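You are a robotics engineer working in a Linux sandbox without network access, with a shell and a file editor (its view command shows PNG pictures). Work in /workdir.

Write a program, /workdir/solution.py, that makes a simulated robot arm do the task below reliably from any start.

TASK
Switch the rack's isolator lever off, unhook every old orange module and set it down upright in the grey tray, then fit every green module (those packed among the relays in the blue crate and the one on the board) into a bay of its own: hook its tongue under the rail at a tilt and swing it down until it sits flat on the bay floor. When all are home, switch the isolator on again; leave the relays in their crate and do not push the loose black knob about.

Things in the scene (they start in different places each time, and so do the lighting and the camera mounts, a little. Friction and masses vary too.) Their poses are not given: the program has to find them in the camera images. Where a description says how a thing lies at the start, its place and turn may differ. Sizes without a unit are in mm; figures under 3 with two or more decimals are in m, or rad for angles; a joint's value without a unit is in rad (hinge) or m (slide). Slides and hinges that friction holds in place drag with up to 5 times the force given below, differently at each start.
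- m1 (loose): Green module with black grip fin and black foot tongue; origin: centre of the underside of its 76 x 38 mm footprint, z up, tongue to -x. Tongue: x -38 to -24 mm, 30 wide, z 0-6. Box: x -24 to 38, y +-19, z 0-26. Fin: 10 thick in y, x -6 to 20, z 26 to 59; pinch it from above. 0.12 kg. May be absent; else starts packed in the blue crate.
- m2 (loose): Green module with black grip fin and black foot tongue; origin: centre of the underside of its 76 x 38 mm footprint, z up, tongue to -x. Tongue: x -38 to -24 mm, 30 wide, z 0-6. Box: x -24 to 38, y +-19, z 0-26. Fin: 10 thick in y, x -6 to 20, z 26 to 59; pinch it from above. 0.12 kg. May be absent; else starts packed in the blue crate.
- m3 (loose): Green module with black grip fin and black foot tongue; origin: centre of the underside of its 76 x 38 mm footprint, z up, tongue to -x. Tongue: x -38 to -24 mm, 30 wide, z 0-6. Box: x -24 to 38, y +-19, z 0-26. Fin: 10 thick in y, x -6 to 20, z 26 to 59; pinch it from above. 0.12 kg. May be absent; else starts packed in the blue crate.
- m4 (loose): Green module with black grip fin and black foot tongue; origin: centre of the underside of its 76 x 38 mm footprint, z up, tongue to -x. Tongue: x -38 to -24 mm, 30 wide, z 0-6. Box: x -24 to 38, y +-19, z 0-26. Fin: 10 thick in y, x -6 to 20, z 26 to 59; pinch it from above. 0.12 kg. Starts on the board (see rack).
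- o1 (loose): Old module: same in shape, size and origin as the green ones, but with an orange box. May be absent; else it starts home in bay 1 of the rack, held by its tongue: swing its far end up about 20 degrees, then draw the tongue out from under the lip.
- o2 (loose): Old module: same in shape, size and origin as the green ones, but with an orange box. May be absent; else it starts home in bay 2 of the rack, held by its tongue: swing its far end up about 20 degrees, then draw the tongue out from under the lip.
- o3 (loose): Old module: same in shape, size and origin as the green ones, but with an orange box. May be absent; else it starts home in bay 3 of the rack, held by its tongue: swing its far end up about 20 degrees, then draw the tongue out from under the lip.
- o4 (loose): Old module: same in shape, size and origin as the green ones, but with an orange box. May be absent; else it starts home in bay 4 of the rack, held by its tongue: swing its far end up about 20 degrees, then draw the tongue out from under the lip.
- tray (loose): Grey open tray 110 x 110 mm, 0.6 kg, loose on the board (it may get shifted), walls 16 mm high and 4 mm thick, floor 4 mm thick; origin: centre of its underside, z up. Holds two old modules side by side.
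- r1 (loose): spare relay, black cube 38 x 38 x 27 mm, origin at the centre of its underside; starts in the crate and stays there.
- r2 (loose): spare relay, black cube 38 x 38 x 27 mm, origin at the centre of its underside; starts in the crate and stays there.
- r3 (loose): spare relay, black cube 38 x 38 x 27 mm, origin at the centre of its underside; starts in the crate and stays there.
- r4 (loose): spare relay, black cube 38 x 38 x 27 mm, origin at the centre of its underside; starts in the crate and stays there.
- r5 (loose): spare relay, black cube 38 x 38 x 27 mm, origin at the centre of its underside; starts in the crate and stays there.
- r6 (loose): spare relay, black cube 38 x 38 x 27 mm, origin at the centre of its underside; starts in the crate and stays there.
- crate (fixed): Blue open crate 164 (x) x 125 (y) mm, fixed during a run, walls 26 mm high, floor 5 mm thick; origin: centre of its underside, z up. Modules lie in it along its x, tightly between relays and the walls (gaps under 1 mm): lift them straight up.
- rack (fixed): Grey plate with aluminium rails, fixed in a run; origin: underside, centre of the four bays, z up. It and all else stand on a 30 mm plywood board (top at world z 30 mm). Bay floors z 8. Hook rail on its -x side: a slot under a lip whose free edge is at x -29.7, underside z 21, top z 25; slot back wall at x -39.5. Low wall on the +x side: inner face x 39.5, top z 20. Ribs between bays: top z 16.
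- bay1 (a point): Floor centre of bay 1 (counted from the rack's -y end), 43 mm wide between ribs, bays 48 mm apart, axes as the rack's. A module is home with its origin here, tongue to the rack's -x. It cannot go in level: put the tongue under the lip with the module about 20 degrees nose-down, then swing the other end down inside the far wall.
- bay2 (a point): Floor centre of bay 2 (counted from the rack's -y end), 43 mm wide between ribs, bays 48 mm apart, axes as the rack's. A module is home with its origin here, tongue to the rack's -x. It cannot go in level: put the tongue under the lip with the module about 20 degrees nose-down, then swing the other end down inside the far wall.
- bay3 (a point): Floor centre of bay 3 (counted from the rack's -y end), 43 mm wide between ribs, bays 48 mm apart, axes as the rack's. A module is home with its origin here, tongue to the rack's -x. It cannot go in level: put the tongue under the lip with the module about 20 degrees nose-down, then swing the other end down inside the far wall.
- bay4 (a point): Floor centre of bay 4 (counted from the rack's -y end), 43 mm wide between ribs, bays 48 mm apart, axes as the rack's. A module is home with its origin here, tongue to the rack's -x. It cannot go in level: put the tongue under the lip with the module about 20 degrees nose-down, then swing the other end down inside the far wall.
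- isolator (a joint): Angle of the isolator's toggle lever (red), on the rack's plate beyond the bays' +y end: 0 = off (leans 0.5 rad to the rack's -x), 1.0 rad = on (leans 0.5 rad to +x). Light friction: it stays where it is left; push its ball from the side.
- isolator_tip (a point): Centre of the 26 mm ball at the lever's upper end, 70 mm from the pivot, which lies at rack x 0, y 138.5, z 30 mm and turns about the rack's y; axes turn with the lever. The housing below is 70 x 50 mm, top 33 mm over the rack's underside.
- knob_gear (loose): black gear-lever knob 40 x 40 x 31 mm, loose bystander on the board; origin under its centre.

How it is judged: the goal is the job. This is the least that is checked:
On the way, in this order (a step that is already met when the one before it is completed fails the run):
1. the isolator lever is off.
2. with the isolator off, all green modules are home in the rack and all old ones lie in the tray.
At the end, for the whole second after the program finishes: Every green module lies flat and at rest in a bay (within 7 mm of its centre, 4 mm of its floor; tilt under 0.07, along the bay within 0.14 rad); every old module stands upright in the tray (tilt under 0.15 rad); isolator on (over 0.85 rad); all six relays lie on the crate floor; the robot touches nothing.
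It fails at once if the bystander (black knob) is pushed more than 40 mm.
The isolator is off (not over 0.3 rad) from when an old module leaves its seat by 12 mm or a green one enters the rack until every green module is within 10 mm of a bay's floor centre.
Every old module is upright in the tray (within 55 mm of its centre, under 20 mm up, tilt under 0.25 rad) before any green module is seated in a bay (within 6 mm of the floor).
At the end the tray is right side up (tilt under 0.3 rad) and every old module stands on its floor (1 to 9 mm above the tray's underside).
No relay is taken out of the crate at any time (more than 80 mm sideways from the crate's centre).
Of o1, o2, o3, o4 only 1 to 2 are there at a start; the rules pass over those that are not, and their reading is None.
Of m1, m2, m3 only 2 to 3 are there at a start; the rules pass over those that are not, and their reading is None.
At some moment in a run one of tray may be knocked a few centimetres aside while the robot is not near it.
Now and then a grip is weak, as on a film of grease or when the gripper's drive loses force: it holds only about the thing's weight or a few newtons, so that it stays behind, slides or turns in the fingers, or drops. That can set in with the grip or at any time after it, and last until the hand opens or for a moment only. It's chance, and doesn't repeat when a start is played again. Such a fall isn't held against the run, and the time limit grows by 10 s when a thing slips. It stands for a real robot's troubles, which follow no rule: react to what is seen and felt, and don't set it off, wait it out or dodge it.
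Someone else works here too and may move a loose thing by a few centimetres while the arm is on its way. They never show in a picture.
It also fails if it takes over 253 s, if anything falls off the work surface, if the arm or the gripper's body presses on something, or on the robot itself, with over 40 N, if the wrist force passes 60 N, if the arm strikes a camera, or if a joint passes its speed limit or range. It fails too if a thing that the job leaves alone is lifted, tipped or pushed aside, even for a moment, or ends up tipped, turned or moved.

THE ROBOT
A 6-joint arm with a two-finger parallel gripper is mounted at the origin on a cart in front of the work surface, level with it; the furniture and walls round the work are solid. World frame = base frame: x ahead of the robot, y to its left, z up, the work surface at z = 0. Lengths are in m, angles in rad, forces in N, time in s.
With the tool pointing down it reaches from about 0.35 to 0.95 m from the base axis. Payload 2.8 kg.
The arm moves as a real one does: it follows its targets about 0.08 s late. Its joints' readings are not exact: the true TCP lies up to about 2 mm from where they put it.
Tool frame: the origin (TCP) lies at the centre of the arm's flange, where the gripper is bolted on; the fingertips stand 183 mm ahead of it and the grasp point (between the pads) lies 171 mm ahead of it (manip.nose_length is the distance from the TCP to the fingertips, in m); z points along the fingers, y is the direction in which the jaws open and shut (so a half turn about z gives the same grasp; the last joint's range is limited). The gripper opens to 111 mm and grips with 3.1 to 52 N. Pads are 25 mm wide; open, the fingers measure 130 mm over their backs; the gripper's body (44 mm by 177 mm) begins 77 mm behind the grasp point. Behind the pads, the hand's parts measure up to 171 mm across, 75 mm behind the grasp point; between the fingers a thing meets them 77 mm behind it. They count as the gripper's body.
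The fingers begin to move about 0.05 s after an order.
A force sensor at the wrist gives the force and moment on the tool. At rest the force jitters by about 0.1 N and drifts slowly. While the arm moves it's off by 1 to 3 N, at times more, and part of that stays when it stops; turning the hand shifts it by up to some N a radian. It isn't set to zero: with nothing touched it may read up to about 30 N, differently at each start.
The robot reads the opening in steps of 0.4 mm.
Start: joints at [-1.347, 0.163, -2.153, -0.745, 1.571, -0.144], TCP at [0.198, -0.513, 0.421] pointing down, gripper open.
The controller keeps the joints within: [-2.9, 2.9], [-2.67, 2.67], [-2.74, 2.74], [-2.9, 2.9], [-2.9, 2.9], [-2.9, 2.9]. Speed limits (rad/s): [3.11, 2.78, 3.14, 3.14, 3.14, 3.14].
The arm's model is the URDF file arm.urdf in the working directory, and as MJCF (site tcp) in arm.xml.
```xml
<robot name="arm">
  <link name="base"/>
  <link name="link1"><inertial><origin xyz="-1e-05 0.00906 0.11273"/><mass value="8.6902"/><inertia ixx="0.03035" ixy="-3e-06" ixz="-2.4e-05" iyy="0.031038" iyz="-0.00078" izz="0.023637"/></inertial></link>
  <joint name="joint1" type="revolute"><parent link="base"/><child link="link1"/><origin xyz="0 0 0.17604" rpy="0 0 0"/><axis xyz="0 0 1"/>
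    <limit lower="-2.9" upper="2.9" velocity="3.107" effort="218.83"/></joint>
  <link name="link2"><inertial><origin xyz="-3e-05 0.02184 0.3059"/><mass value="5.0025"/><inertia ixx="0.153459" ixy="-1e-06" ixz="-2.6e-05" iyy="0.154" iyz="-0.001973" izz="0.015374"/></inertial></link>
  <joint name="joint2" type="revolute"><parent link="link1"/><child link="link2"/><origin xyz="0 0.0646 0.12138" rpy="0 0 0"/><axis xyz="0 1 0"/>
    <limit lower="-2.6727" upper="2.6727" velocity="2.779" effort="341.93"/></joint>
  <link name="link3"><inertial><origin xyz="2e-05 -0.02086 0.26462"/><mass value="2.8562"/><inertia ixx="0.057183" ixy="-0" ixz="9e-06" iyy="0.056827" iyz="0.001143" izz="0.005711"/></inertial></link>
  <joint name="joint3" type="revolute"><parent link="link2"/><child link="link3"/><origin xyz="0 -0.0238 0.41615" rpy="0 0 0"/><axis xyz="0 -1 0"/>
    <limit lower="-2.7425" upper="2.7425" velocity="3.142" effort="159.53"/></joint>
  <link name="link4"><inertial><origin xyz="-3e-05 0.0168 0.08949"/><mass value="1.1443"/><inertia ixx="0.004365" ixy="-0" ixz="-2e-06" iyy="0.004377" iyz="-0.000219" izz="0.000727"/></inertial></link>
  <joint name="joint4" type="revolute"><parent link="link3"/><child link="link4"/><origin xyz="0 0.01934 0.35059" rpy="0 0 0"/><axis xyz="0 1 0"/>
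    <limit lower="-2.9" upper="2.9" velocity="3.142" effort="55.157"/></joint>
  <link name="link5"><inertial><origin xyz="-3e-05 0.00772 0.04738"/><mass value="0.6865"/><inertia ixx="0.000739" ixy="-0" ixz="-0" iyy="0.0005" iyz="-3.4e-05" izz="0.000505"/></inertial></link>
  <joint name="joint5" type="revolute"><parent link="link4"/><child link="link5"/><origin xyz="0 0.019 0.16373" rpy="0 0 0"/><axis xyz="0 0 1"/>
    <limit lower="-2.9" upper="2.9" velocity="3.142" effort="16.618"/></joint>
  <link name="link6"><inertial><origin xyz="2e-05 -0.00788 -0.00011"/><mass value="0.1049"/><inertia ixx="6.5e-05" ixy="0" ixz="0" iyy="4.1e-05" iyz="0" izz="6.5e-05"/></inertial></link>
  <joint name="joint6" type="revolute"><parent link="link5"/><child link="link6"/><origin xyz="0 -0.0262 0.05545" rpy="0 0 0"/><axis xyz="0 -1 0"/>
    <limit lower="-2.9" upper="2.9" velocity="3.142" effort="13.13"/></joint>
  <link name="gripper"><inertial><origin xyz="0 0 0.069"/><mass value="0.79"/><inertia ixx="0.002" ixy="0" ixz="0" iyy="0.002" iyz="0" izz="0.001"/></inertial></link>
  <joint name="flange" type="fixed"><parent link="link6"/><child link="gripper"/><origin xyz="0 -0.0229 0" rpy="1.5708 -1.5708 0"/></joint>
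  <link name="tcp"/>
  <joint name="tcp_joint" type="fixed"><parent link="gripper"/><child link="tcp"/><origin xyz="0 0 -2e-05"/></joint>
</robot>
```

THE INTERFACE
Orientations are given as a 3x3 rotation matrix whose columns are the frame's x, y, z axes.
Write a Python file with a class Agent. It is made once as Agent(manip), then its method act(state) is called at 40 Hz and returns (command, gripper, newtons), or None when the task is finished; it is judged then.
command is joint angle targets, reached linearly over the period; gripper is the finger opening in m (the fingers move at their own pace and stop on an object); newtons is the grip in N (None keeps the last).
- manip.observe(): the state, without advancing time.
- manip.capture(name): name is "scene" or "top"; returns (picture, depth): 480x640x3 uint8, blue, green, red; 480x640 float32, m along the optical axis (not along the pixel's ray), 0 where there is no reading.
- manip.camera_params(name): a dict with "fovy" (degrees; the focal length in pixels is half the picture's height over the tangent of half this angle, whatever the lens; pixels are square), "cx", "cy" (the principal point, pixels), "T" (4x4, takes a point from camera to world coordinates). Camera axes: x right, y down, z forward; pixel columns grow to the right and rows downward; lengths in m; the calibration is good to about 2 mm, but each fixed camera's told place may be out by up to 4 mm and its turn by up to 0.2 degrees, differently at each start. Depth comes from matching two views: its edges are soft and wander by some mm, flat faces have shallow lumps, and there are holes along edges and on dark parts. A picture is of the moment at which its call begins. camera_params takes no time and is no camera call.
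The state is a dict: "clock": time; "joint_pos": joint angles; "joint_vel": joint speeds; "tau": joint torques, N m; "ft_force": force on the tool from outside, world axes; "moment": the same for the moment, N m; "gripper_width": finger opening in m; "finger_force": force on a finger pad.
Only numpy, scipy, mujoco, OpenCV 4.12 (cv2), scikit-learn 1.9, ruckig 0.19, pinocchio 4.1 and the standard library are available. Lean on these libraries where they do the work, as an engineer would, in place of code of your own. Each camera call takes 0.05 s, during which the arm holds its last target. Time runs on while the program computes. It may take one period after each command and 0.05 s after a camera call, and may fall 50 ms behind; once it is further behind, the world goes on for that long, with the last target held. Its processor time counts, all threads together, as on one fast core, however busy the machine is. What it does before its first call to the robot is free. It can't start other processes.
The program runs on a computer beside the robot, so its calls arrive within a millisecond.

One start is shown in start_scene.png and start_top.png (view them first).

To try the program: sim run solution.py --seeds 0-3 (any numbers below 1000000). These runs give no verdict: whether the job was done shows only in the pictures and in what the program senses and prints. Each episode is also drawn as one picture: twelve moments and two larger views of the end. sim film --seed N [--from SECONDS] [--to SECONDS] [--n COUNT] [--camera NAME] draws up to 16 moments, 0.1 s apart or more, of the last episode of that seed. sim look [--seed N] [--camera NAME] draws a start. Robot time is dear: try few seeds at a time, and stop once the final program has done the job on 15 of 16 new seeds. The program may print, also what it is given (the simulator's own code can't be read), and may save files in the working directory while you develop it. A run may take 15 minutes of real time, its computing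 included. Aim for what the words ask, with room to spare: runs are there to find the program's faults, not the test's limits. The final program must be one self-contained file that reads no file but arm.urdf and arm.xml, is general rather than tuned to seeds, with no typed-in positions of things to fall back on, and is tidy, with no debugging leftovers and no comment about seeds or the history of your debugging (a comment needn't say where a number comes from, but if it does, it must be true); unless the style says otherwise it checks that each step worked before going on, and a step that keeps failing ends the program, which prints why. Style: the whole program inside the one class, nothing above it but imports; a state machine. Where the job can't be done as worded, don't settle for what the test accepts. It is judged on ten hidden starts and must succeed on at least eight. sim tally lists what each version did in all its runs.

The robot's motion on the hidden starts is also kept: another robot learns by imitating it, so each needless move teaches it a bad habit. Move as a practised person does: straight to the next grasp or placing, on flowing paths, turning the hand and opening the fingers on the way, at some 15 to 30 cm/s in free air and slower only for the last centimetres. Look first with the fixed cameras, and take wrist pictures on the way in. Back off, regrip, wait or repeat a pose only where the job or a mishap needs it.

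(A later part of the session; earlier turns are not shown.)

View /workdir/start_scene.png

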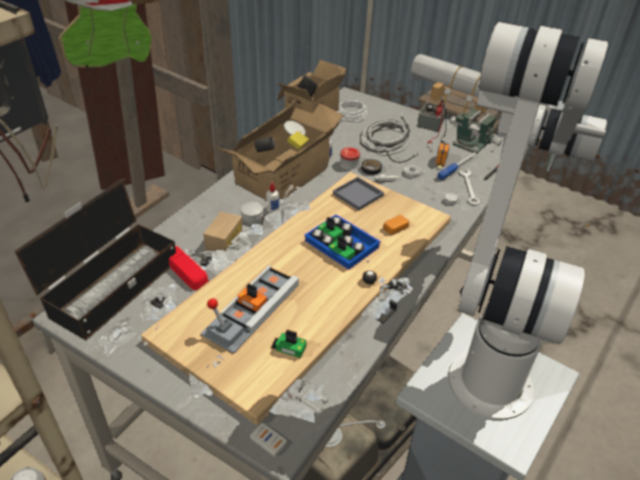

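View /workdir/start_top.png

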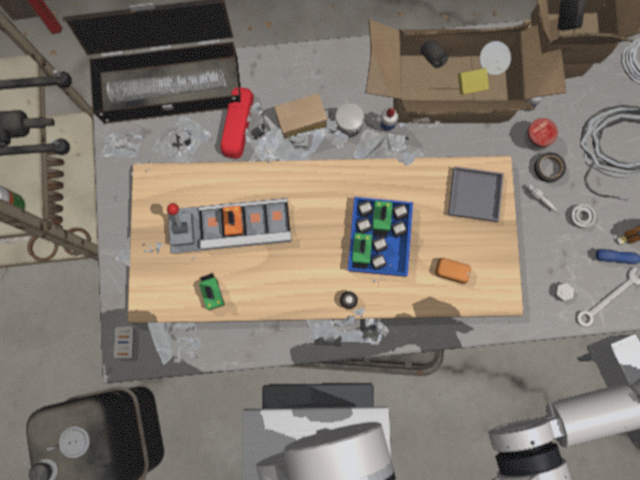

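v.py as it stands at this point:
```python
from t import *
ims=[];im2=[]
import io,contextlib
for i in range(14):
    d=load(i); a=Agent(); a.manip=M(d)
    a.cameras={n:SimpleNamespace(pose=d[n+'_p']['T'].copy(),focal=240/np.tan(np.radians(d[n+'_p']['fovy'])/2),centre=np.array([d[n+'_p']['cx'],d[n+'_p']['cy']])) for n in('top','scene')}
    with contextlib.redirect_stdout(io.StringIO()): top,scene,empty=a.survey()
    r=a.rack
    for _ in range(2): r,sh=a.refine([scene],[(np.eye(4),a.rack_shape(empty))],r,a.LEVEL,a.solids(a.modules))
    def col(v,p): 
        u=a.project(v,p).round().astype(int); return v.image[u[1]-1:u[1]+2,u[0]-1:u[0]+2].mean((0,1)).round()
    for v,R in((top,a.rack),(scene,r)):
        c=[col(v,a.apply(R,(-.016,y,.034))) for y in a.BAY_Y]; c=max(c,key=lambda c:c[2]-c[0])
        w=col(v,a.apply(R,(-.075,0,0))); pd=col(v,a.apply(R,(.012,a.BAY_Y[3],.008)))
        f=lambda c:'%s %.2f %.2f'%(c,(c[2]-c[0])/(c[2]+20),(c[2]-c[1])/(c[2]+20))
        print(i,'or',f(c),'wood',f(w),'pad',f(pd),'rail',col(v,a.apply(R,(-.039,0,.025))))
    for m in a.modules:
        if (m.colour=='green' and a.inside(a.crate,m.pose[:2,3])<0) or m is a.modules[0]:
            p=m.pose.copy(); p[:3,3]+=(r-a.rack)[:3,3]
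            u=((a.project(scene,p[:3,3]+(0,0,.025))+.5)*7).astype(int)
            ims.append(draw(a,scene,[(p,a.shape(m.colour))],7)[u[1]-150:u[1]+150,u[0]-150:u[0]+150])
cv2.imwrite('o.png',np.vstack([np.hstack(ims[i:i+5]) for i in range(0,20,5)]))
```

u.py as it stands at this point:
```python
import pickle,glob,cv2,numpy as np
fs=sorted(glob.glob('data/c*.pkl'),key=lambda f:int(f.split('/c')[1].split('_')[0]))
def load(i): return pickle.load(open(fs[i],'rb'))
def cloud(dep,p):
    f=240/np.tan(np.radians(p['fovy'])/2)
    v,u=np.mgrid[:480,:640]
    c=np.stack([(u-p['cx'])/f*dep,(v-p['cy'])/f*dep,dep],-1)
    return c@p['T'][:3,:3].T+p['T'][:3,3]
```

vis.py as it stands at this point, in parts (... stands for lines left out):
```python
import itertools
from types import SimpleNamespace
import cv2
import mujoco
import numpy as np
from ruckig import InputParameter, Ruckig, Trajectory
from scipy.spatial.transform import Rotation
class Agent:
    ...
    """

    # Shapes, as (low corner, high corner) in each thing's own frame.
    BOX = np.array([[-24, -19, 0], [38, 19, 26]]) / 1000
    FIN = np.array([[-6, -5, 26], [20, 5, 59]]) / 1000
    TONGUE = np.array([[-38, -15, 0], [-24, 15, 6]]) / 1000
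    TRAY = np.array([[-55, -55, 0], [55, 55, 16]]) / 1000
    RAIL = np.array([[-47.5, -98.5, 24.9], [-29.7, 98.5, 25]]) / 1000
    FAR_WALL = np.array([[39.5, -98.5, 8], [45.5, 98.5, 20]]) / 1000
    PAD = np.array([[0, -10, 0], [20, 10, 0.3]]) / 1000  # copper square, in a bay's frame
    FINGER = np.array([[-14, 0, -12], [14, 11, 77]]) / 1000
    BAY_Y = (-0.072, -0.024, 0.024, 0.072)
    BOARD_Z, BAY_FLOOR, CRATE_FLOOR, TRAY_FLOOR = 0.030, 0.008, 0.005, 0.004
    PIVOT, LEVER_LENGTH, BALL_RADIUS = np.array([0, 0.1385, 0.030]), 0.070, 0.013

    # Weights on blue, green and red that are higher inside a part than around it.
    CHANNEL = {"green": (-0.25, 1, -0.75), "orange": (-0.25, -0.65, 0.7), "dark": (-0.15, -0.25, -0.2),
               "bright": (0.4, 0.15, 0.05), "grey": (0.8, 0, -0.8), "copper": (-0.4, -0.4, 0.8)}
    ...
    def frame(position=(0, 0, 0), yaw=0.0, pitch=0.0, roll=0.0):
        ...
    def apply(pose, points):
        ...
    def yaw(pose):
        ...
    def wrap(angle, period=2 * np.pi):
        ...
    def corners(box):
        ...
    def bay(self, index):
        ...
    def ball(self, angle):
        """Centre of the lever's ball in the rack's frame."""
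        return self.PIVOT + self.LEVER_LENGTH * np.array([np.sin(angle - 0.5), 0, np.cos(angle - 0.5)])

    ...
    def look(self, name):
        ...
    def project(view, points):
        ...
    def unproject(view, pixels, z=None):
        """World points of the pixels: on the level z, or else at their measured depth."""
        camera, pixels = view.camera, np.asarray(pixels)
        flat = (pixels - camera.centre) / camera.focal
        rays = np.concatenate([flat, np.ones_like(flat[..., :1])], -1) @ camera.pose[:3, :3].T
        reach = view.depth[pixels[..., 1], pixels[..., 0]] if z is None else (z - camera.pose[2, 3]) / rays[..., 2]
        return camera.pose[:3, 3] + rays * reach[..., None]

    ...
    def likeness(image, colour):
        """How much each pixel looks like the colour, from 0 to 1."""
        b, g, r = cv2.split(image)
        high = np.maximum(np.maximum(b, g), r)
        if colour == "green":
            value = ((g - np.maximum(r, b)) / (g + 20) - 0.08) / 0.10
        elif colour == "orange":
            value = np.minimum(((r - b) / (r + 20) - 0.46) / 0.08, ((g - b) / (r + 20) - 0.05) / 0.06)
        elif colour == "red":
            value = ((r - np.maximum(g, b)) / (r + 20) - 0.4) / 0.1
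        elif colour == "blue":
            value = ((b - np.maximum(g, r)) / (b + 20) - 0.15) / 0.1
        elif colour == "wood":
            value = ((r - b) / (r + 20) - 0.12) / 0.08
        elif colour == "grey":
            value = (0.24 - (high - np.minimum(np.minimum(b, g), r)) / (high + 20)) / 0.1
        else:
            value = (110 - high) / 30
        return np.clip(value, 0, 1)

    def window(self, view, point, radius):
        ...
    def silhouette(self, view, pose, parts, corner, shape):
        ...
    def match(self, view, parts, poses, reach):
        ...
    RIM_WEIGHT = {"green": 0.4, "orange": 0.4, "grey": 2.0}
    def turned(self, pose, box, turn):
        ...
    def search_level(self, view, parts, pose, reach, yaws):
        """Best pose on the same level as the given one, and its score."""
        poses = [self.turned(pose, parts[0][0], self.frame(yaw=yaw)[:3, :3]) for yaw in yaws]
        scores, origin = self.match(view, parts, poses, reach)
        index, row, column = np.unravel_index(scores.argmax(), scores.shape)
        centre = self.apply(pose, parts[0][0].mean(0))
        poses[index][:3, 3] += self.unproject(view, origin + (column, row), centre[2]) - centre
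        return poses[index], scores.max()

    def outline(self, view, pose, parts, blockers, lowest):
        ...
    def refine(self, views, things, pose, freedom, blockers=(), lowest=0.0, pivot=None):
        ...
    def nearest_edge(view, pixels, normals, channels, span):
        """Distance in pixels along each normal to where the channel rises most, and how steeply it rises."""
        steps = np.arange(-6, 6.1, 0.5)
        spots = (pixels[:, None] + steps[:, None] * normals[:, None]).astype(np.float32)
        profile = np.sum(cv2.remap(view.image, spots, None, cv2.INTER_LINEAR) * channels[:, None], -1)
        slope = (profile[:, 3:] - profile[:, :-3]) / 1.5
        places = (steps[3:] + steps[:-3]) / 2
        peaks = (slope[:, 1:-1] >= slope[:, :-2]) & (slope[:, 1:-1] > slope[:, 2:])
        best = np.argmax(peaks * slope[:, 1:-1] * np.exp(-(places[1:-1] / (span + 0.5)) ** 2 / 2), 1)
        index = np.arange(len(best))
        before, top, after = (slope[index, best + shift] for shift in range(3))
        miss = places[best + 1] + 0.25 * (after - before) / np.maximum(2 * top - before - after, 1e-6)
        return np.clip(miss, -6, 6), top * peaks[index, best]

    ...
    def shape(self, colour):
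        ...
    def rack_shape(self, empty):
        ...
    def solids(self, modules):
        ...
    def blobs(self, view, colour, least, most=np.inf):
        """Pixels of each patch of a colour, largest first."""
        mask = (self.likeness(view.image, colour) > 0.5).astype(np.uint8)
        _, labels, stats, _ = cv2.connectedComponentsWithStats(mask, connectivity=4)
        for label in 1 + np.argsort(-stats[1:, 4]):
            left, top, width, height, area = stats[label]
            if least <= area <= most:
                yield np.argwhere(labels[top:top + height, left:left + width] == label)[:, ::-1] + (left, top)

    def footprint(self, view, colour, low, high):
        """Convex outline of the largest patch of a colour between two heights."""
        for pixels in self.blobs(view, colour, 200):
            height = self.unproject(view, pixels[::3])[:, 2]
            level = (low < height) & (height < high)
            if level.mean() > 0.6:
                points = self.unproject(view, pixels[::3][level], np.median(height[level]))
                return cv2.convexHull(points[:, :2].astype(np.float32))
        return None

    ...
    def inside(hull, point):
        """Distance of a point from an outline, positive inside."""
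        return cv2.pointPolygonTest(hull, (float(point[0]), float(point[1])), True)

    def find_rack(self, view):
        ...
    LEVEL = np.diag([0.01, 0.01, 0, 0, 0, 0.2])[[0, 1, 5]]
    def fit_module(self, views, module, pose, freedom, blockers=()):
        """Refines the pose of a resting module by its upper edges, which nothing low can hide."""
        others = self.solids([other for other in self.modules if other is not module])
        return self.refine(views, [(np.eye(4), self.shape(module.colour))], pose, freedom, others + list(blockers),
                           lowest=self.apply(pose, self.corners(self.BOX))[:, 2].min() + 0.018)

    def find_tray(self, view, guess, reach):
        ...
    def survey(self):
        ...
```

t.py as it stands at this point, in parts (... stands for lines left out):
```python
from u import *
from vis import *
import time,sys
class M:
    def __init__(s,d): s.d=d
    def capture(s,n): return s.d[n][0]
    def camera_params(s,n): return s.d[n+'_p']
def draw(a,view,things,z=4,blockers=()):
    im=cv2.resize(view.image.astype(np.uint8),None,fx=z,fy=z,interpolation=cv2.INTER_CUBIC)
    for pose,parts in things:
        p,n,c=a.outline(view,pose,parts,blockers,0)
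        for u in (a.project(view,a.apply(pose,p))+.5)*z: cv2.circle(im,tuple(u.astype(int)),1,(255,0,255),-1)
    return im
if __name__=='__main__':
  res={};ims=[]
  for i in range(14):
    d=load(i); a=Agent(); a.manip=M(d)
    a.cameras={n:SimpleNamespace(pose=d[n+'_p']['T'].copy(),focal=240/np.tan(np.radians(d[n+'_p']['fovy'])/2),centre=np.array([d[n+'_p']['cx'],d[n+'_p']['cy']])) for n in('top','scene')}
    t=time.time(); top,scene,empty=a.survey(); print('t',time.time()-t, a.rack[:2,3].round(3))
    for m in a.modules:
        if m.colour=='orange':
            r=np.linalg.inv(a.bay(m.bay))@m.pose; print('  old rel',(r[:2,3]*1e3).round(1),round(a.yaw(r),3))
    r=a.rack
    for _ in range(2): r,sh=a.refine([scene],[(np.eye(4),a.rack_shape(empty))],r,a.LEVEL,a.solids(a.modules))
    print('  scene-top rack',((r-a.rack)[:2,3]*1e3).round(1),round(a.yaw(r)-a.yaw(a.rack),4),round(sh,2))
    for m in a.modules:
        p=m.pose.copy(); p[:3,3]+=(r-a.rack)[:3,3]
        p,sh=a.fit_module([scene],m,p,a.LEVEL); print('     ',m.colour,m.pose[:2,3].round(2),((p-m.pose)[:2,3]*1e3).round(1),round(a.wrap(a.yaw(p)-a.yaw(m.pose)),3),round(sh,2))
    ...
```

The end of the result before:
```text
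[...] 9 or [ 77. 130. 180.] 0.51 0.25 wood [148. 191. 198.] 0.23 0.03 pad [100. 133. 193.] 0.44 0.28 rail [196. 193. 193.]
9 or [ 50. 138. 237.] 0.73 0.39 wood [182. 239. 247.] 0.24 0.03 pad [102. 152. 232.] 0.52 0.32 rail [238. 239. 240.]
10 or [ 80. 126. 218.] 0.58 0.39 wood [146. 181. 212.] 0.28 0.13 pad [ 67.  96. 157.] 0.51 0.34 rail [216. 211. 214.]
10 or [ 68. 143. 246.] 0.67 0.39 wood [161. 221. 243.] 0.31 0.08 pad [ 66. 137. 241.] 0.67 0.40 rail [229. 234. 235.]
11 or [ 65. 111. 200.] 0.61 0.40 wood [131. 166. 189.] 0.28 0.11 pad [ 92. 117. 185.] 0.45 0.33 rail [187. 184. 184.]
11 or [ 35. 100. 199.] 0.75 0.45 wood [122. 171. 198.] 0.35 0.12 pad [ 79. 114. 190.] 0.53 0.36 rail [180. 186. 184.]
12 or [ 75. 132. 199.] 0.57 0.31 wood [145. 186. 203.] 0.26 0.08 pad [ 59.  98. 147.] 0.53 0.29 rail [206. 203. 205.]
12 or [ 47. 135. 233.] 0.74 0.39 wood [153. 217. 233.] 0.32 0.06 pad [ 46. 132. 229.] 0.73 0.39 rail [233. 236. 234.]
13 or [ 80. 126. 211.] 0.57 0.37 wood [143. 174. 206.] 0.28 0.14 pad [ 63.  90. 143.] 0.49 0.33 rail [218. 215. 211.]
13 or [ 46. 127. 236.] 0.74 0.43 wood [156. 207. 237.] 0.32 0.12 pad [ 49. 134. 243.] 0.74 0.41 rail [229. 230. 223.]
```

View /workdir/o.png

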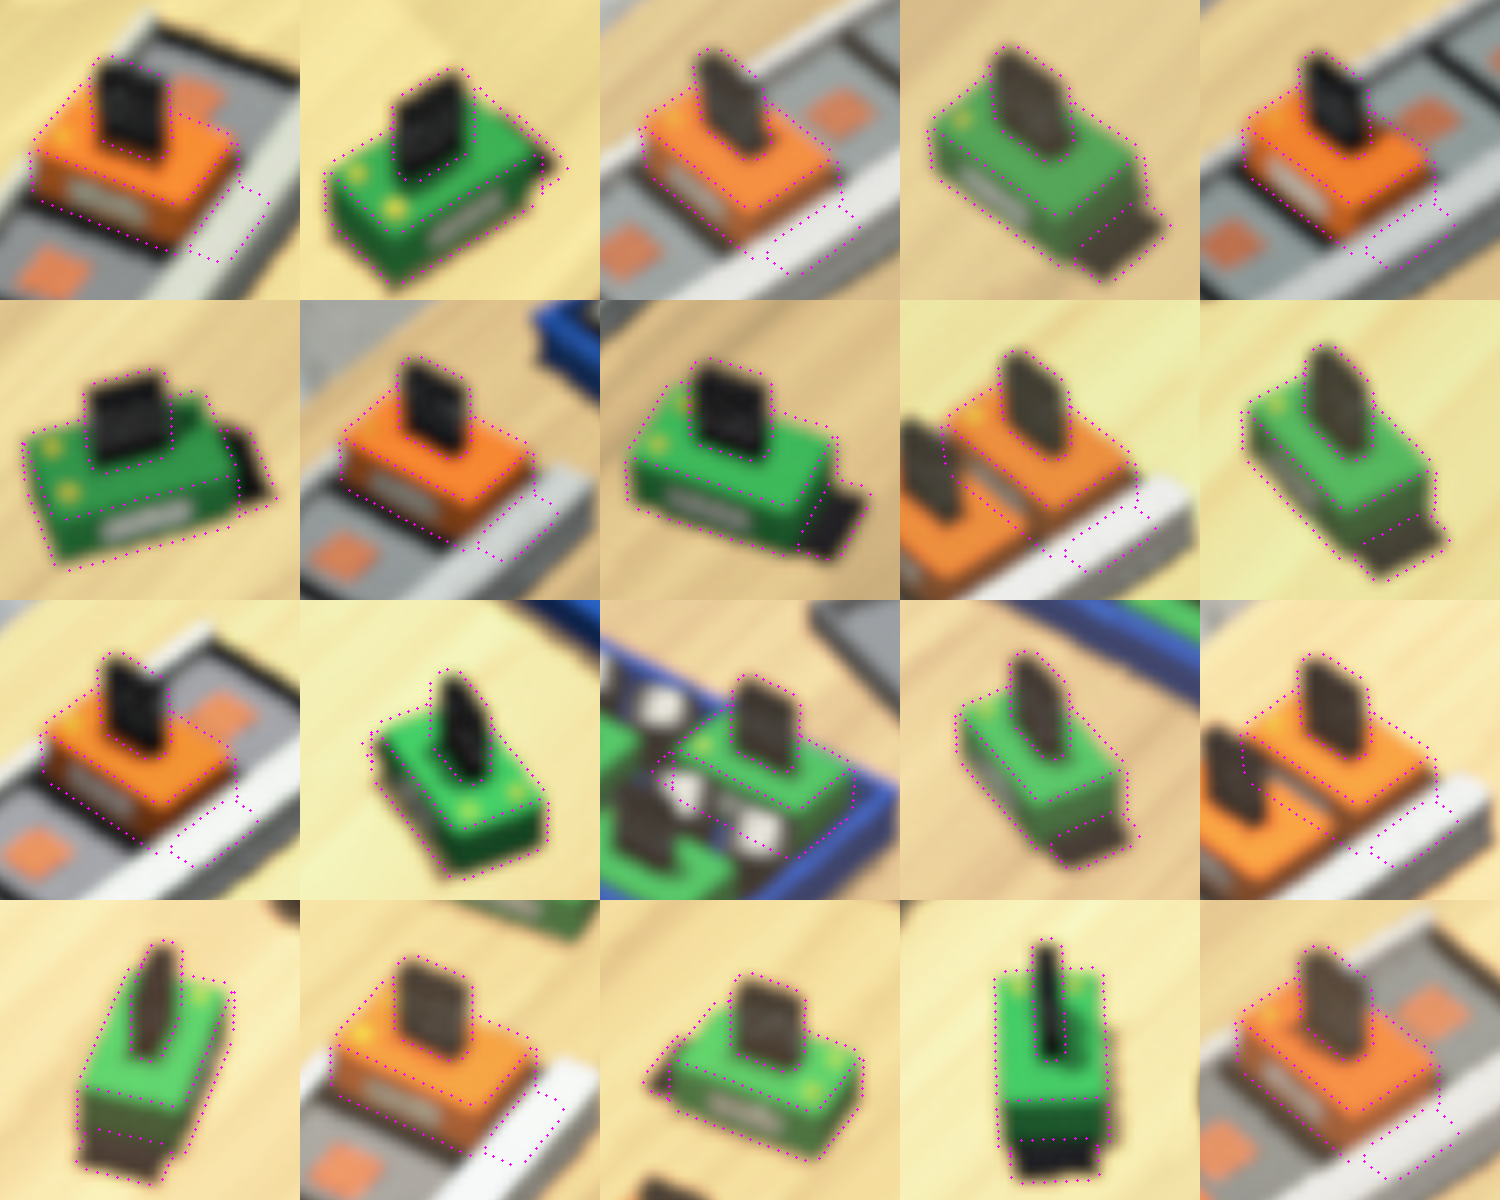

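```bash
cd /workdir; python - <<'E'
s=open('vis.py').read()
s=s.replace("[[-47.5, -98.5, 24.9], [-29.7, 98.5, 25]]","[[-48, -98.5, 24.9], [-29.7, 98.5, 25]]")
s=s.replace("[[39.5, -98.5, 8], [45.5, 98.5, 20]]","[[39.5, -97.5, 19.9], [45.5, 97.5, 20]]")
s=s.replace("[[0, -10, 0], [20, 10, 0.3]]","[[2, -10, 0], [22, 10, 0.3]]")
s=s.replace("((r - b) / (r + 20) - 0.46) / 0.08","((r - b) / (r + 20) - 0.39) / 0.08")
s=s.replace("""        profile = np.sum(cv2.remap(view.image, spots, None, cv2.INTER_LINEAR) * channels[:, None], -1)
""","""        light = cv2.remap(view.image, spots, None, cv2.INTER_LINEAR) ** G[0]
        light *= light.mean((1, 2), keepdims=True) ** (1 / G[0] - 1) / G[0]
        profile = np.sum(light * channels[:, None], -1)
""").replace("class Agent","G=[2.2]\nclass Agent")
open('vis.py','w').write(s)
E
cat > v.py <<'E'
from t import *
import io,contextlib
for g in (1,1.6,2.2):
  G[0]=g; res={}; D=[];DO=[]
  for i in range(14):
    d=load(i); a=Agent(); a.manip=M(d)
    a.cameras={n:SimpleNamespace(pose=d[n+'_p']['T'].copy(),focal=240/np.tan(np.radians(d[n+'_p']['fovy'])/2),centre=np.array([d[n+'_p']['cx'],d[n+'_p']['cy']])) for n in('top','scene')}
    with contextlib.redirect_stdout(io.StringIO()): top,scene,empty=a.survey()
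    r=a.rack
    for _ in range(3): r,sh=a.refine([scene],[(np.eye(4),a.rack_shape(empty))],r,a.LEVEL,a.solids(a.modules))
    for m in a.modules:
      if m.colour=='orange':
        for v,R,nm in((top,a.rack,'top'),(scene,r,'scene')):
            pose=R@a.frame((0,a.BAY_Y[m.bay],.008))
            oth=[(R@a.frame((0,a.BAY_Y[o.bay],.008)),b) for o in a.modules if o.colour=='orange' and o is not m for b in(a.BOX,a.FIN)]
            f,_=a.refine([v],[(np.eye(4),a.shape('orange'))],pose,a.LEVEL,oth,lowest=.056); rel=np.linalg.inv(pose)@f
            res.setdefault((nm,'rel'),[]).append((*rel[:2,3]*1e3,a.yaw(rel)*100))
            pts,nr,ch=a.outline(v,pose,a.shape('orange'),oth,.05)
            miss,con=a.nearest_edge(v,a.project(v,a.apply(pose,pts)),nr,ch,1.)
            for p,mi,c in zip(pts*1e3,miss,con):
                k=tuple(round(x) if abs(x-round(x))<1e-6 and round(x) in L else '*' for x,L in zip(p,((-24,38,-6,20),(19,-19,5,-5),(0,26,59))))
                res.setdefault((nm,)+k,[]).append((mi,c))
      elif a.inside(a.crate,m.pose[:2,3])<0:
        p=m.pose.copy(); p[:3,3]+=(r-a.rack)[:3,3]
        p,sh=a.refine([scene],[(np.eye(4),a.shape('green'))],p,a.LEVEL); q,_=a.refine([top],[(np.eye(4),a.shape('green'))],m.pose,a.LEVEL)
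        D.append([*((p-q)-(r-a.rack))[:2,3]*1e3,a.wrap(a.yaw(p)-a.yaw(q))*100,sh])
  print('gamma',g,np.mean(D,0).round(2),np.std(D,0).round(2))
  for k in sorted(res,key=str):
    if len(res[k])>15: print('  ',k,len(res[k]),np.median(res[k],0).round(2),np.std(res[k],0).round(2))
E
python v.py
```

```text
gamma 1 [-0.45 -0.25 -3.04  0.58] [0.84 0.91 6.23 0.09]
   ('scene', '*', -19, 26) 166 [ 0.4  23.54] [0.23 6.94]
   ('scene', '*', -5, 59) 120 [ 0.79 28.72] [0.32 5.3 ]
   ('scene', '*', 19, 26) 294 [-0.45 28.  ] [ 0.74 10.21]
   ('scene', '*', 5, 26) 120 [ 0.25 21.65] [0.6 3.7]
   ('scene', 'rel') 20 [-1.41  1.3  -2.61] [0.26 0.36 1.44]
   ('scene', -24, '*', 26) 180 [-0.53 32.52] [0.18 7.13]
   ('scene', -24, -19, '*') 60 [ 0.72 25.04] [0.31 7.62]
   ('scene', -6, '*', 26) 40 [ 0.54 20.04] [0.27 3.22]
   ('scene', -6, -5, '*') 160 [ 0.66 22.8 ] [0.31 5.52]
   ('scene', 20, '*', 59) 40 [ 0.8  28.57] [0.16 3.57]
   ('scene', 20, 5, '*') 160 [ 0.55 24.4 ] [0.16 4.59]
   ('scene', 38, '*', 26) 145 [ 0.39 22.44] [0.21 4.3 ]
   ('scene', 38, 19, '*') 52 [ 0.85 31.09] [0.18 3.58]
   ('top', '*', -19, 26) 300 [-2.00e-02  3.01e+01] [0.48 6.92]
   ('top', '*', -5, 26) 120 [ 0.12 18.59] [0.56 4.28]
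   ('top', '*', 19, 26) 300 [-0.64 21.89] [0.29 5.68]
   ('top', '*', 5, 59) 120 [ 0.32 19.87] [0.34 2.38]
   ('top', 'rel') 20 [-0.7   0.16  1.07] [0.24 0.42 0.82]
   ('top', -24, '*', 26) 180 [-0.25 36.98] [0.17 4.84]
   ('top', -24, 19, '*') 60 [ 0.22 16.57] [0.36 3.82]
   ('top', -6, '*', 26) 40 [-0.05 16.24] [0.37 3.63]
   ('top', -6, 5, '*') 160 [ 0.43 18.75] [0.4  3.67]
   ('top', 20, '*', 59) 40 [ 0.56 18.95] [0.26 2.14]
   ('top', 20, -5, '*') 160 [ 0.49 18.52] [0.29 2.75]
   ('top', 38, '*', 26) 180 [ 0.52 25.73] [0.18 5.33]
   ('top', 38, -19, '*') 60 [ 0.64 23.97] [0.28 5.79]
gamma 1.6 [-0.2  -0.02 -1.94  0.73] [0.68 0.78 3.44 0.1 ]
   ('scene', '*', -19, 26) 166 [ 0.36 25.15] [0.25 7.96]
   ('scene', '*', -5, 59) 120 [ 0.46 27.35] [0.32 5.01]
   ('scene', '*', 19, 26) 294 [-0.37 32.24] [ 0.5  11.72]
   ('scene', '*', 5, 26) 120 [ 0.1 23.9] [0.63 3.67]
   ('scene', 'rel') 20 [-0.97  1.12 -1.78] [0.25 0.29 1.1 ]
   ('scene', -24, '*', 26) 180 [-0.41 32.5 ] [0.18 6.59]
   ('scene', -24, -19, '*') 60 [ 0.76 20.59] [0.59 6.94]
   ('scene', -6, '*', 26) 40 [ 0.23 21.57] [0.29 3.29]
   ('scene', -6, -5, '*') 160 [ 0.38 22.26] [0.43 5.27]
   ('scene', 20, '*', 59) 40 [ 0.53 27.48] [0.15 3.12]
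   ('scene', 20, 5, '*') 160 [ 0.26 24.54] [0.15 3.55]
   ('scene', 38, '*', 26) 146 [ 0.24 20.89] [0.27 4.62]
   ('scene', 38, 19, '*') 52 [ 0.76 26.28] [0.21 2.45]
   ('top', '*', -19, 26) 300 [ 0.11 32.41] [0.36 7.17]
   ('top', '*', -5, 26) 120 [-0.12 19.76] [0.63 4.15]
   ('top', '*', 19, 26) 300 [-0.09 23.83] [0.24 6.81]
   ('top', '*', 5, 59) 120 [ 0.15 22.  ] [0.39 2.63]
   ('top', 'rel') 20 [-0.43 -0.03  0.58] [0.2  0.2  0.45]
   ('top', -24, '*', 26) 180 [-0.07 33.97] [0.16 4.06]
   ('top', -24, 19, '*') 60 [ 0.6  17.88] [0.23 4.57]
   ('top', -6, '*', 26) 40 [-0.2  17.04] [0.34 3.83]
   ('top', -6, 5, '*') 160 [ 0.19 19.14] [0.48 3.51]
   ('top', 20, '*', 59) 40 [ 0.31 18.35] [0.26 2.06]
   ('top', 20, -5, '*') 160 [ 0.22 18.83] [0.26 2.55]
   ('top', 38, '*', 26) 180 [ 0.41 25.22] [0.14 5.64]
   ('top', 38, -19, '*') 60 [ 0.62 22.93] [0.27 5.15]
gamma 2.2 [-0.26  0.01 -0.96  0.77] [0.72 0.86 2.27 0.1 ]
   ('scene', '*', -19, 26) 166 [ 0.37 25.6 ] [0.33 9.47]
   ('scene', '*', -5, 59) 120 [ 0.24 26.2 ] [0.41 4.84]
   ('scene', '*', 19, 26) 294 [-0.33 34.7 ] [ 0.4  12.64]
   ('scene', '*', 5, 26) 120 [-0.12 25.18] [0.62 3.51]
   ('scene', 'rel') 20 [-0.74  0.93 -1.53] [0.27 0.26 0.66]
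   ('scene', -24, '*', 26) 180 [-0.31 32.17] [0.18 6.08]
   ('scene', -24, -19, '*') 60 [ 0.98 19.77] [1.16 7.8 ]
   ('scene', -6, '*', 26) 40 [-0.03 21.88] [0.47 3.15]
   ('scene', -6, -5, '*') 160 [ 0.18 21.87] [0.56 5.08]
   ('scene', 20, '*', 59) 40 [ 0.26 26.25] [0.16 2.91]
   ('scene', 20, 5, '*') 160 [ 0.03 23.76] [0.16 3.01]
   ('scene', 38, '*', 26) 146 [ 0.13 19.53] [0.33 4.82]
   ('scene', 38, 19, '*') 52 [ 0.63 22.81] [0.37 3.29]
   ('top', '*', -19, 26) 300 [ 0.22 34.35] [0.28 7.68]
   ('top', '*', -5, 26) 120 [-0.25 20.51] [0.68 4.22]
   ('top', '*', 19, 26) 300 [ 0.26 27.47] [0.18 9.09]
   ('top', '*', 5, 59) 120 [-0.04 24.1 ] [0.38 3.11]
   ('top', 'rel') 20 [-0.27 -0.2   0.21] [0.23 0.21 0.62]
   ('top', -24, '*', 26) 180 [ 0.11 31.24] [0.17 3.93]
   ('top', -24, 19, '*') 60 [ 0.93 19.98] [0.23 5.5 ]
   ('top', -6, '*', 26) 40 [-0.36 17.97] [0.42 4.11]
   ('top', -6, 5, '*') 160 [-0.02 19.66] [0.49 3.64]
   ('top', 20, '*', 59) 40 [ 0.14 17.81] [0.23 2.11]
   ('top', 20, -5, '*') 160 [1.00e-02 1.88e+01] [0.25 2.52]
   ('top', 38, '*', 26) 180 [ 0.33 24.7 ] [0.14 5.95]
   ('top', 38, -19, '*') 60 [ 0.64 21.59] [0.32 4.86]
```

```bash
cd /workdir; cat > solution.py <<'E'
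import itertools
from collections import deque
from types import SimpleNamespace

import cv2
import mujoco
import numpy as np
from ruckig import InputParameter, Ruckig, Trajectory
from scipy.spatial.transform import Rotation


class Agent:
    """Swaps the modules of the rack: a state machine whose states are generators.

    A state yields once per control period and returns the next state:

        survey -> switch -> choose -> grasp -> extract -> stow or fit -> check -> choose ... -> switch

    A failed check raises Mishap, which leads through recover back to choose.

    Poses are 4x4 matrices in the frame that the two cameras share; self.bias leads from there to
    the arm's own frame and is found by touch. The hand's frame lies at the grasp point and has
    the axes of a module held upright. Lengths are in m.
    """

    class Mishap(Exception):
        """A step did not work, but may be tried again."""

    class Failure(Exception):
        """The job cannot go on."""

    # Shapes, as (low corner, high corner) in each thing's own frame.
    BOX = np.array([[-24, -19, 0], [38, 19, 26]]) / 1000
    FIN = np.array([[-6, -5, 26], [20, 5, 59]]) / 1000
    TONGUE = np.array([[-38, -15, 0], [-24, 15, 6]]) / 1000
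    TRAY = np.array([[-55, -55, 0], [55, 55, 16]]) / 1000
    CRATE = np.array([[-82, -62.5, 0], [82, 62.5, 26]]) / 1000
    RAIL = np.array([[-48, -98.5, 24.9], [-29.7, 98.5, 25]]) / 1000
    FAR_WALL = np.array([[39.5, -97.5, 19.9], [45.5, 97.5, 20]]) / 1000
    PAD = np.array([[2, -10, 0], [22, 10, 0.3]]) / 1000  # the copper square in a bay
    FINGER = np.array([[-15, -7, -14], [15, 7, 77]]) / 1000  # with a margin for blur
    PALM = np.array([[-25, -91, 72], [25, 91, 171]]) / 1000
    TERMINALS = np.array([[31, -10, 27], [31, 10, 27]]) / 1000  # brass studs on a module
    BAY_Y = (-0.072, -0.024, 0.024, 0.072)
    BOARD_Z, BAY_FLOOR, CRATE_FLOOR, TRAY_FLOOR = 0.030, 0.008, 0.005, 0.004
    PIVOT, LEVER_LENGTH, BALL_RADIUS = np.array([0, 0.1385, 0.030]), 0.070, 0.013

    # Weights on blue, green and red that are higher inside a part than around it.
    CHANNEL = {"green": (-0.25, 1, -0.75), "orange": (-0.25, -0.65, 0.7), "dark": (-0.15, -0.25, -0.2),
               "bright": (0.4, 0.15, 0.05), "grey": (0.8, 0, -0.8), "blue": (0.6, 0, -0.6),
               "copper": (-0.4, -0.4, 0.8)}
    GAMMA = 2.2

    # Freedoms of a fit: each row is a shift and a turn, one standard deviation long.
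    FREE = np.diag([0.01, 0.01, 0.01, 0.2, 0.2, 0.2])
    LEVEL = FREE[[0, 1, 5]]

    PERIOD = 0.025
    GRASP_DEPTH, TIP_DEPTH, PAD_HALF_WIDTH = 0.171, 0.012, 0.0125
    PINCH = np.array([0.007, 0, 0.043])  # where the grasp point goes on the fin
    OPEN, SOFT_GRIP, FIRM_GRIP = 0.036, 10.0, 45.0
    FAST, NEAR, CREEP = 0.28, 0.10, 0.012  # m/s
    WRIST_RANGE = 2.84
    BUMP = 18.0  # N, the force that stops any move
    TILT = np.radians(20)
    TIP_CLEAR, TIP_STOP, TIP_HOME = -0.021, -0.0375, -0.038  # x of the tongue's tip in a bay
    TRIES = 6

    def __init__(self, manip):
        cv2.setNumThreads(1)
        self.manip = manip
        self.model = mujoco.MjModel.from_xml_path("arm.xml")
        self.data = mujoco.MjData(self.model)
        self.site = self.model.site("tcp")
        self.cameras = {}
        self.state = self.joints = self.base = None
        self.moves = []
        self.forces = deque(maxlen=4)
        self.tare = np.zeros(3)
        self.bias = np.zeros(3)
        self.width, self.newtons = 0.0, self.SOFT_GRIP
        self.board = self.crate = self.rack = self.tray = self.overview = None
        self.modules = []
        self.module = None  # the one being dealt with
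        self.grip = None  # its pose in the hand's frame, while it is held
        self.lever = 1
        self.machine = self.run()

    def act(self, state):
        self.state = state
        self.forces.append(np.array(state["ft_force"]))
        if self.joints is None:
            self.joints = np.array(state["joint_pos"])
            self.base = self.vector(self.hand())
            self.width, self.tare = state["gripper_width"], self.force()
        try:
            next(self.machine)
        except StopIteration:
            return None
        except self.Failure as reason:
            print(f"Stopped: {reason}.")
            return None
        self.advance()
        return self.joints.copy(), self.width, self.newtons

    def run(self):
        state = self.survey
        while state:
            try:
                state = yield from state()
            except self.Mishap as mishap:
                print(f"{self.state['clock']:.1f} s, {state.__name__}: {mishap}.")
                if self.module is None:
                    raise self.Failure(mishap) from None
                self.module.tries += 1
                if self.module.tries >= self.TRIES:
                    raise self.Failure(f"one {self.module.colour} module keeps failing: {mishap}") from None
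                state = self.recover

    # ------------------------------------------------------------------ states

    def survey(self):
        """Finds everything from above and brings the two cameras into agreement."""
        top, scene = self.look("top"), self.look("scene")
        self.overview = top
        self.board = self.footprint(top, "wood", self.BOARD_Z - 0.012, self.BOARD_Z + 0.012)
        self.crate = self.find_crate(top)
        self.rack = self.find_rack(top)
        self.find_old_modules(top)
        self.find_new_modules(top)
        self.tray = self.find_tray(top)
        self.align_cameras(scene)
        yield
        return self.switch

    def switch(self):
        """Pushes the lever's ball over with the closed fingers until the lever meets its stop."""
        self.module, wanted = None, 1 - self.lever
        sense = 2 * wanted - 1
        heading = sense * self.rack[:3, 0]
        standoff = self.BALL_RADIUS + self.PAD_HALF_WIDTH

        def behind(angle, gap):
            return self.rack @ self.frame((self.ball(angle)[0] - sense * (standoff + gap), self.PIVOT[1],
                                           self.ball(0)[2] + 0.004))

        angle = self.lever
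        for _ in range(3):
            start = behind(angle, 0.014)
            yield from self.travel(start, width=0.0)
            self.move(start, self.FAST)
            yield from self.until(0.012)
            self.move(behind(wanted, 0.010), self.NEAR)
            yield from self.until(0.002, bump=30)
            if (yield from self.feel(behind(wanted, -0.010), heading, 4.0, 0.02)) and not wanted:
                self.calibrate(heading, behind(wanted, 0)[:3, 3])
            self.move(self.shifted(self.goal(), -0.008 * heading), self.NEAR)
            yield from self.until(0.005, bump=40)
            self.move(self.shifted(self.goal(), (0, 0, 0.045)), self.FAST)
            yield from self.until(0.001 if wanted else 0.025, bump=40)
            seen = self.lever_angle(self.look("scene"))
            if seen is None:
                seen = self.lever_angle(self.look("top"))
            if seen is not None and abs(seen - wanted) < 0.13:
                self.lever = wanted
                return None if wanted else self.choose
            angle = angle if seen is None else seen
        raise self.Failure("the isolator does not switch " + ("on" if wanted else "off"))

    def choose(self):
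        """Old modules come first, then the crate's from the rack's side, then the one on the board."""
        waiting = [module for module in self.modules if not module.done]
        if not waiting:
            return self.switch
        self.module = min(waiting, key=lambda module: (
            module.colour == "green", -module.tries, not self.in_crate(module.pose) and module.colour == "green",
            np.linalg.norm(module.pose[:2, 3] - self.rack[:2, 3])))
        return self.grasp if self.pinchable(self.module.pose) else self.turn_up
        yield

    def grasp(self):
        """Pinches the module's fin, after a last look on the way in."""
        module = self.module
        for _ in range(3):
            yield from self.travel(self.pinch(module.pose), width=self.OPEN)
            if not self.has_moved(self.look("scene"), module):
                break
        target = self.pinch(module.pose)
        yield from self.reach_in(target)
        yield from self.close(0.0085, 0.0125)
        self.measure_grip(self.look("scene"))
        return self.extract

    def extract(self):
        """Frees the module from under the rack's lip, if it is there; anything else lifts straight up."""
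        bay = self.hooked_in(self.module.pose)
        if bay is not None:
            self.swing(bay, self.TIP_HOME + 0.0025, 0.0018, self.TILT)
            yield from self.until(0.004)
            if self.module.colour == "green":
                return self.seat
            self.move(self.holding(self.tilted(bay, self.TIP_CLEAR, 0.002, self.TILT)), self.NEAR)
            yield from self.until(0.005)
        return self.stow if self.module.colour == "orange" else self.hook

    def stow(self):
        """Sets an old module down in the tray, which may have been shifted meanwhile."""
        place = self.tray_place()
        for _ in range(4):
            yield from self.travel(self.holding(place))
            view = self.look("scene")
            self.check_grip(view)
            yield
            self.update_tray(view)
            aim, place = place, self.tray_place()
            if place is None:
                return self.make_room
            if np.linalg.norm(place[:2, 3] - aim[:2, 3]) > 0.012:
                continue
            if abs((yield from self.lower(place))) < 0.005:
                break
        yield from self.release()
        return self.check

    def hook(self):
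        """Brings a new module down nose first until its tongue touches the floor in front of the lip."""
        self.module.bay = self.free_bay(self.module)
        bay = self.module.bay
        yield from self.travel(self.holding(self.tilted(bay, self.TIP_CLEAR, 0, self.TILT / 4)))
        self.check_grip(self.look("scene"))
        height = yield from self.lower(self.tilted(bay, self.TIP_CLEAR, 0, self.TILT))
        if abs(height) > 0.0045:
            raise self.Mishap("the tongue did not meet the bay's floor where it should")
        self.grip = self.frame(-height * self.hand()[2, :3]) @ self.grip
        return self.seat

    def seat(self):
        """Slides the tongue to the back of the slot and swings the far end down."""
        bay = self.module.bay
        inward = -self.rack[:3, 0]
        self.move(self.holding(self.tilted(bay, self.TIP_STOP + 0.004, 0.0012, self.TILT)), self.NEAR / 2)
        self.move_first((0, 0, 0.001))
        yield from self.until(0.0015, bump=12)
        touched = yield from self.feel(self.holding(self.tilted(bay, self.TIP_STOP - 0.005, 0.0012, self.TILT)),
                                       inward, 3.0, self.CREEP)
        miss = self.tip(bay, self.hand() @ self.grip)[0] - self.TIP_STOP
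        if not touched or miss > 0.004:
            raise self.Mishap("the tongue did not meet the back of the slot where it should")
        self.grip = self.frame(miss * inward @ self.hand()[:3, :3]) @ self.grip
        self.move_first(-0.0008 * inward)
        self.swing(bay, self.TIP_HOME + 0.0004, 0.0006, 0)
        yield from self.until(0.0005, bump=14)
        yield from self.release()
        return self.check

    def check(self):
        """Looks, as the hand rises, whether the module rests where it belongs."""
        module = self.module
        self.move(self.shifted(self.goal(), (0, 0, 0.05)), self.FAST)
        yield from self.until(0.035)
        view = self.look("scene")
        if module.colour == "orange":
            pose = self.shifted(module.pose, (0, 0, self.BOARD_Z + self.TRAY_FLOOR - module.pose[2, 3]))
            module.pose, share = self.fit_module([view], module, self.levelled(pose), self.LEVEL)
            module.done = True
            yield
            self.update_tray(view)
        else:
            module.pose, share = self.fit_module([view], module, self.bay(module.bay), self.in_plane(self.rack))
        module.done = share > 0.55 and self.in_place(module)
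        if not module.done:
            raise self.Mishap("the module does not rest where it belongs")
        if all(other.done for other in self.modules):
            self.update_tray(self.look("top"))
        return self.choose

    def recover(self):
        """Lets go, and finds the modules again; the arm steps aside only if this one is not where it was."""
        module = self.module
        self.halt()
        self.move_first(np.clip((self.force() - self.tare) * 0.0002, -0.002, 0.002))
        yield from self.release()
        lift = max(self.BOARD_Z + 0.11 - self.goal()[2, 3], 0.01)
        self.move(self.shifted(self.goal(), lift * self.goal()[:3, 2]), self.NEAR)
        yield from self.until(0.001, bump=45)
        yield from self.pause(0.2)
        if self.still_there(self.look("scene"), module):
            return self.choose
        for side in (1, -1):
            yield from self.travel(self.aside(module.pose[:3, 3], side), width=self.OPEN)
            yield from self.until(0.001)
            views = [self.look("top"), self.look("scene")]
            self.overview = views[0]
            if self.find_again(views):
                return self.choose
        raise self.Failure(f"one {module.colour} module cannot be found")

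    def make_room(self):
        """Parks the held module so that the one in its way in the tray can be set straight first."""
        yield from self.park(self.levelled(self.hand() @ self.grip))
        for module in self.modules:
            if module.colour == "orange" and module.done:
                module.done, module.tries = False, self.module.tries + 1
        return self.choose

    def turn_up(self):
        """Takes a fallen module by its box, tips it towards its underside and lets it settle on the board."""
        pose = self.module.pose
        axis = np.argmin(np.abs(pose[2, :2]))
        jaws = pose[:3, axis]
        up = np.array([0, 0, 1]) - jaws * jaws[2]
        up /= np.linalg.norm(up)
        lean = np.arctan2(np.cross(pose[:3, 2], up) @ jaws, pose[:3, 2] @ up)
        hand = self.frame(self.apply(pose, (0.007, 0, 0.020)))
        hand[2, 3] = max(hand[2, 3], self.apply(pose, self.corners(self.BOX))[:, 2].max() - 0.015)
        hand[:3, :3] = np.column_stack([np.cross(jaws, up), jaws, up])
        if abs(self.wrist_turn(hand)) > (self.WRIST_RANGE if lean > 0 else np.pi - self.WRIST_RANGE):
            flip = lean > 0 or abs(self.wrist_turn(hand)) > np.pi - self.WRIST_RANGE
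            hand, lean = (hand @ self.frame(yaw=np.pi), -lean) if flip else (hand, lean)
        hand = hand @ self.frame(pitch=-np.sign(lean) * 0.15)
        size = self.BOX[1, axis] - self.BOX[0, axis]
        yield from self.travel(hand, width=size + 0.036)
        yield from self.reach_in(hand)
        yield from self.close(size - 0.004, size + 0.018)
        self.grip = np.linalg.inv(self.hand()) @ pose
        azimuth = np.arctan2(hand[1, 3], hand[0, 3])
        heading = azimuth if lean > 0 else azimuth - np.sign(self.wrist_turn(hand)) * 2.2
        tipped = self.frame(hand[:3, 3], heading, np.sign(lean) * min(abs(lean) - 0.15, 1.05))
        yield from self.park(tipped @ self.grip)
        self.module.tries += 1
        if self.module.tries >= self.TRIES:
            raise self.Failure(f"one {self.module.colour} module cannot be turned upright")
        return self.recover

    # ------------------------------------------------------------------ steps that the states share

    def travel(self, target, width=None):
        """Rises clear of what is on the way and crosses to above the target; returns while still arriving."""
        here, held = self.goal(), self.grip is not None
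        top = self.skyline(here[:2, 3], target[:2, 3], 0.06 if held else 0.045)
        cruise = max(top + max(self.hang(here), self.hang(target)) + (0.012 if held else 0.022), target[2, 3])
        if here[2, 3] < cruise:
            self.move(self.shifted(here, (0, 0, cruise - here[2, 3])), self.FAST)
        clear = max(top - 0.02, self.BOARD_Z + 0.034) if held else top - 0.004
        while self.setpoint()[2] - self.hang(here) < clear and self.moves:
            yield from self.tick(30)
        self.width = self.width if width is None else width
        self.move(self.shifted(target, (0, 0, cruise - target[2, 3])), self.FAST)
        yield from self.until(0.015, bump=30)

    def reach_in(self, target):
        """Comes down round the module along the fingers, slowly for the last part."""
        height = max(self.goal()[2, 3] - target[2, 3], 0.03)
        self.move(self.shifted(target, target[:3, 2] * height / target[2, 2]), self.FAST)
        yield from self.until(0.016)
        self.tare = self.force()
        self.move(target, self.NEAR)
        yield from self.until(0.002, bump=10)

    def close(self, least, most):
        """Closes softly while the arm gives way sideways, then grips firmly."""
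        jaws = self.goal()[:3, 1]
        self.newtons, self.width = self.SOFT_GRIP, 0.0
        self.tare, calm = self.force(), 0
        for _ in range(80):
            yield
            push = (self.force(2) - self.tare) @ jaws
            self.base[:3] += jaws * np.clip((push - np.clip(push, -1.5, 1.5)) * 5e-5, -4e-4, 4e-4)
            if self.state["gripper_width"] < least:
                raise self.Mishap("the fingers closed on nothing")
            gripped = self.state["gripper_width"] < most and self.state["finger_force"] > 0.3
            if gripped:
                self.newtons = self.FIRM_GRIP
            calm = calm + 1 if gripped and abs(push) < 2.5 else 0
            if calm >= 4:
                return
        raise self.Mishap("the fingers did not close squarely")

    def lower(self, place):
        """Lowers the held module until it touches; returns how far above the place that was."""
        target = self.holding(place)
        self.move(self.shifted(target, (0, 0, 0.018)), self.FAST)
        yield from self.until(0.010)
        self.tare = self.force()
        self.move(self.shifted(target, (0, 0, 0.004)), self.NEAR / 2)
        down = np.array([0, 0, -1.0])
        if not (yield from self.until(0.0015, along=down, touch=7.0)):
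            yield from self.feel(self.shifted(target, (0, 0, -0.006)), down, 2.5, self.CREEP)
        return self.hand()[2, 3] - target[2, 3]

    def release(self):
        if self.grip is not None:
            self.module.pose = self.hand() @ self.grip
        self.grip = None
        pinched = self.state["gripper_width"]
        self.width = max(self.width, min(pinched + 0.022, 0.11))
        for _ in range(20):
            yield
            if self.state["gripper_width"] > min(pinched + 0.007, self.width - 0.002):
                break
        self.tare = self.force()

    def park(self, pose):
        """Sets the held module down, turned as given, on the nearest bare part of the board."""
        spot = self.bare_spot(pose[:3, 3])
        low = self.apply(pose, self.module_corners())[:, 2].min()
        place = self.shifted(pose, (*(spot - pose[:2, 3]), self.BOARD_Z - low))
        yield from self.travel(self.holding(place))
        yield from self.lower(place)
        yield from self.release()

    def swing(self, bay, x, z, tilt):
        """Turns the held module about its tongue's tip, which goes to (x, z) in the bay."""
        pose = self.goal() @ self.grip
        start, end = self.vector(self.goal()), self.holding(self.tilted(bay, x, z, tilt))
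        tip = (self.tip(bay, pose) + (x, 0, z)) / 2
        middle = self.holding(self.tilted(bay, tip[0], tip[2], (np.arcsin(pose[2, 0]) + tilt) / 2))
        bulge = (middle[:3, 3] - (start[:3] + end[:3, 3]) / 2)
        self.move(end, self.NEAR / 2, bulge - self.rack[:3, 1] * (bulge @ self.rack[:3, 1]))

    def calibrate(self, direction, seen):
        """The hand is now where the cameras put the point seen, along this direction."""
        error = direction * ((self.hand()[:3, 3] - seen) @ direction)
        self.bias += error
        self.base[:3] -= error

    # ------------------------------------------------------------------ places

    def bay(self, index):
        return self.rack @ self.frame((0, self.BAY_Y[index], self.BAY_FLOOR))

    def ball(self, angle):
        """Centre of the lever's ball in the rack's frame."""
        return self.PIVOT + self.LEVER_LENGTH * np.array([np.sin(angle - 0.5), 0, np.cos(angle - 0.5)])

    def tilted(self, bay, x, z, tilt):
        """Pose of a module that is nose-down with its tongue's tip at (x, z) in the bay."""
        return self.bay(bay) @ self.frame((x, 0, z), pitch=-tilt) @ self.frame((-self.TONGUE[0, 0], 0, 0))

    def tip(self, bay, pose):
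        return self.apply(np.linalg.inv(self.bay(bay)) @ pose, (self.TONGUE[0, 0], 0, 0))

    def hooked_in(self, pose):
        """The bay under whose lip the module's tongue lies, or None."""
        for bay in range(4):
            x, y, z = self.tip(bay, pose)
            if -0.046 < x < -0.027 and abs(y) < 0.012 and z < 0.008 and pose[:3, 0] @ self.rack[:3, 0] > 0.85:
                self.module.bay = bay
                return bay
        return None

    def holding(self, pose):
        return pose @ np.linalg.inv(self.grip)

    def in_crate(self, pose):
        return bool(np.all(np.abs(self.apply(np.linalg.inv(self.crate), pose[:3, 3])[:2]) < self.CRATE[1, :2]))

    def in_place(self, module):
        if module.colour == "orange":
            local = np.linalg.inv(self.tray) @ module.pose
            return (np.abs(self.apply(local, self.module_corners())[:, :2]).max() < 0.056
                    and local[2, 3] < self.TRAY_FLOOR + 0.005 and local[2, 2] > np.cos(0.12))
        for bay in range(4):
            local = np.linalg.inv(self.bay(bay)) @ module.pose
            if np.all(np.abs(local[:3, 3]) < (0.005, 0.005, 0.003)) and min(local[2, 2], local[0, 0]) > np.cos(0.09):
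                module.bay = bay
                return True
        return False

    def free_bay(self, module):
        """The crate's modules fill the rack from the far side, leaving the bay beyond for the board's."""
        others = [other for other in self.modules if other.colour == "green" and other is not module]
        free = [bay for bay in range(4) if all(
            np.abs(self.apply(np.linalg.inv(self.bay(bay)), other.pose[:3, 3])[:2] / (0.08, 0.042)).max() > 1
            for other in others)]
        if not free:
            raise self.Failure("no bay is free")
        return free[min(sum(self.in_crate(other.pose) for other in others), len(free) - 1)]

    def tray_place(self):
        """Where the held module goes in the tray, or None if the module already there leaves no room."""
        others = [module for module in self.modules if module.colour == "orange" and module is not self.module]
        stowed = [module for module in others if module.done]
        heading = self.yaw(stowed[0].pose if stowed else self.rack)
        turn = heading + self.wrap(self.yaw(self.tray) - heading, np.pi / 2)
        floor = self.frame((*self.tray[:2, 3], self.BOARD_Z + self.TRAY_FLOOR), turn)
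        if not stowed:
            return floor @ self.frame((0, -0.025 if others else 0, 0))
        taken = self.apply(np.linalg.inv(floor) @ stowed[0].pose, self.module_corners())[:, 1]
        low, high = max((-0.051, taken.min()), (taken.max(), 0.051), key=lambda gap: gap[1] - gap[0])
        return floor @ self.frame((0, (low + high) / 2, 0)) if high - low > 0.043 else None

    @staticmethod
    def pinchable(pose):
        return abs(pose[2, 1]) < 0.62 and pose[2, 2] > 0.6

    def pinch(self, pose):
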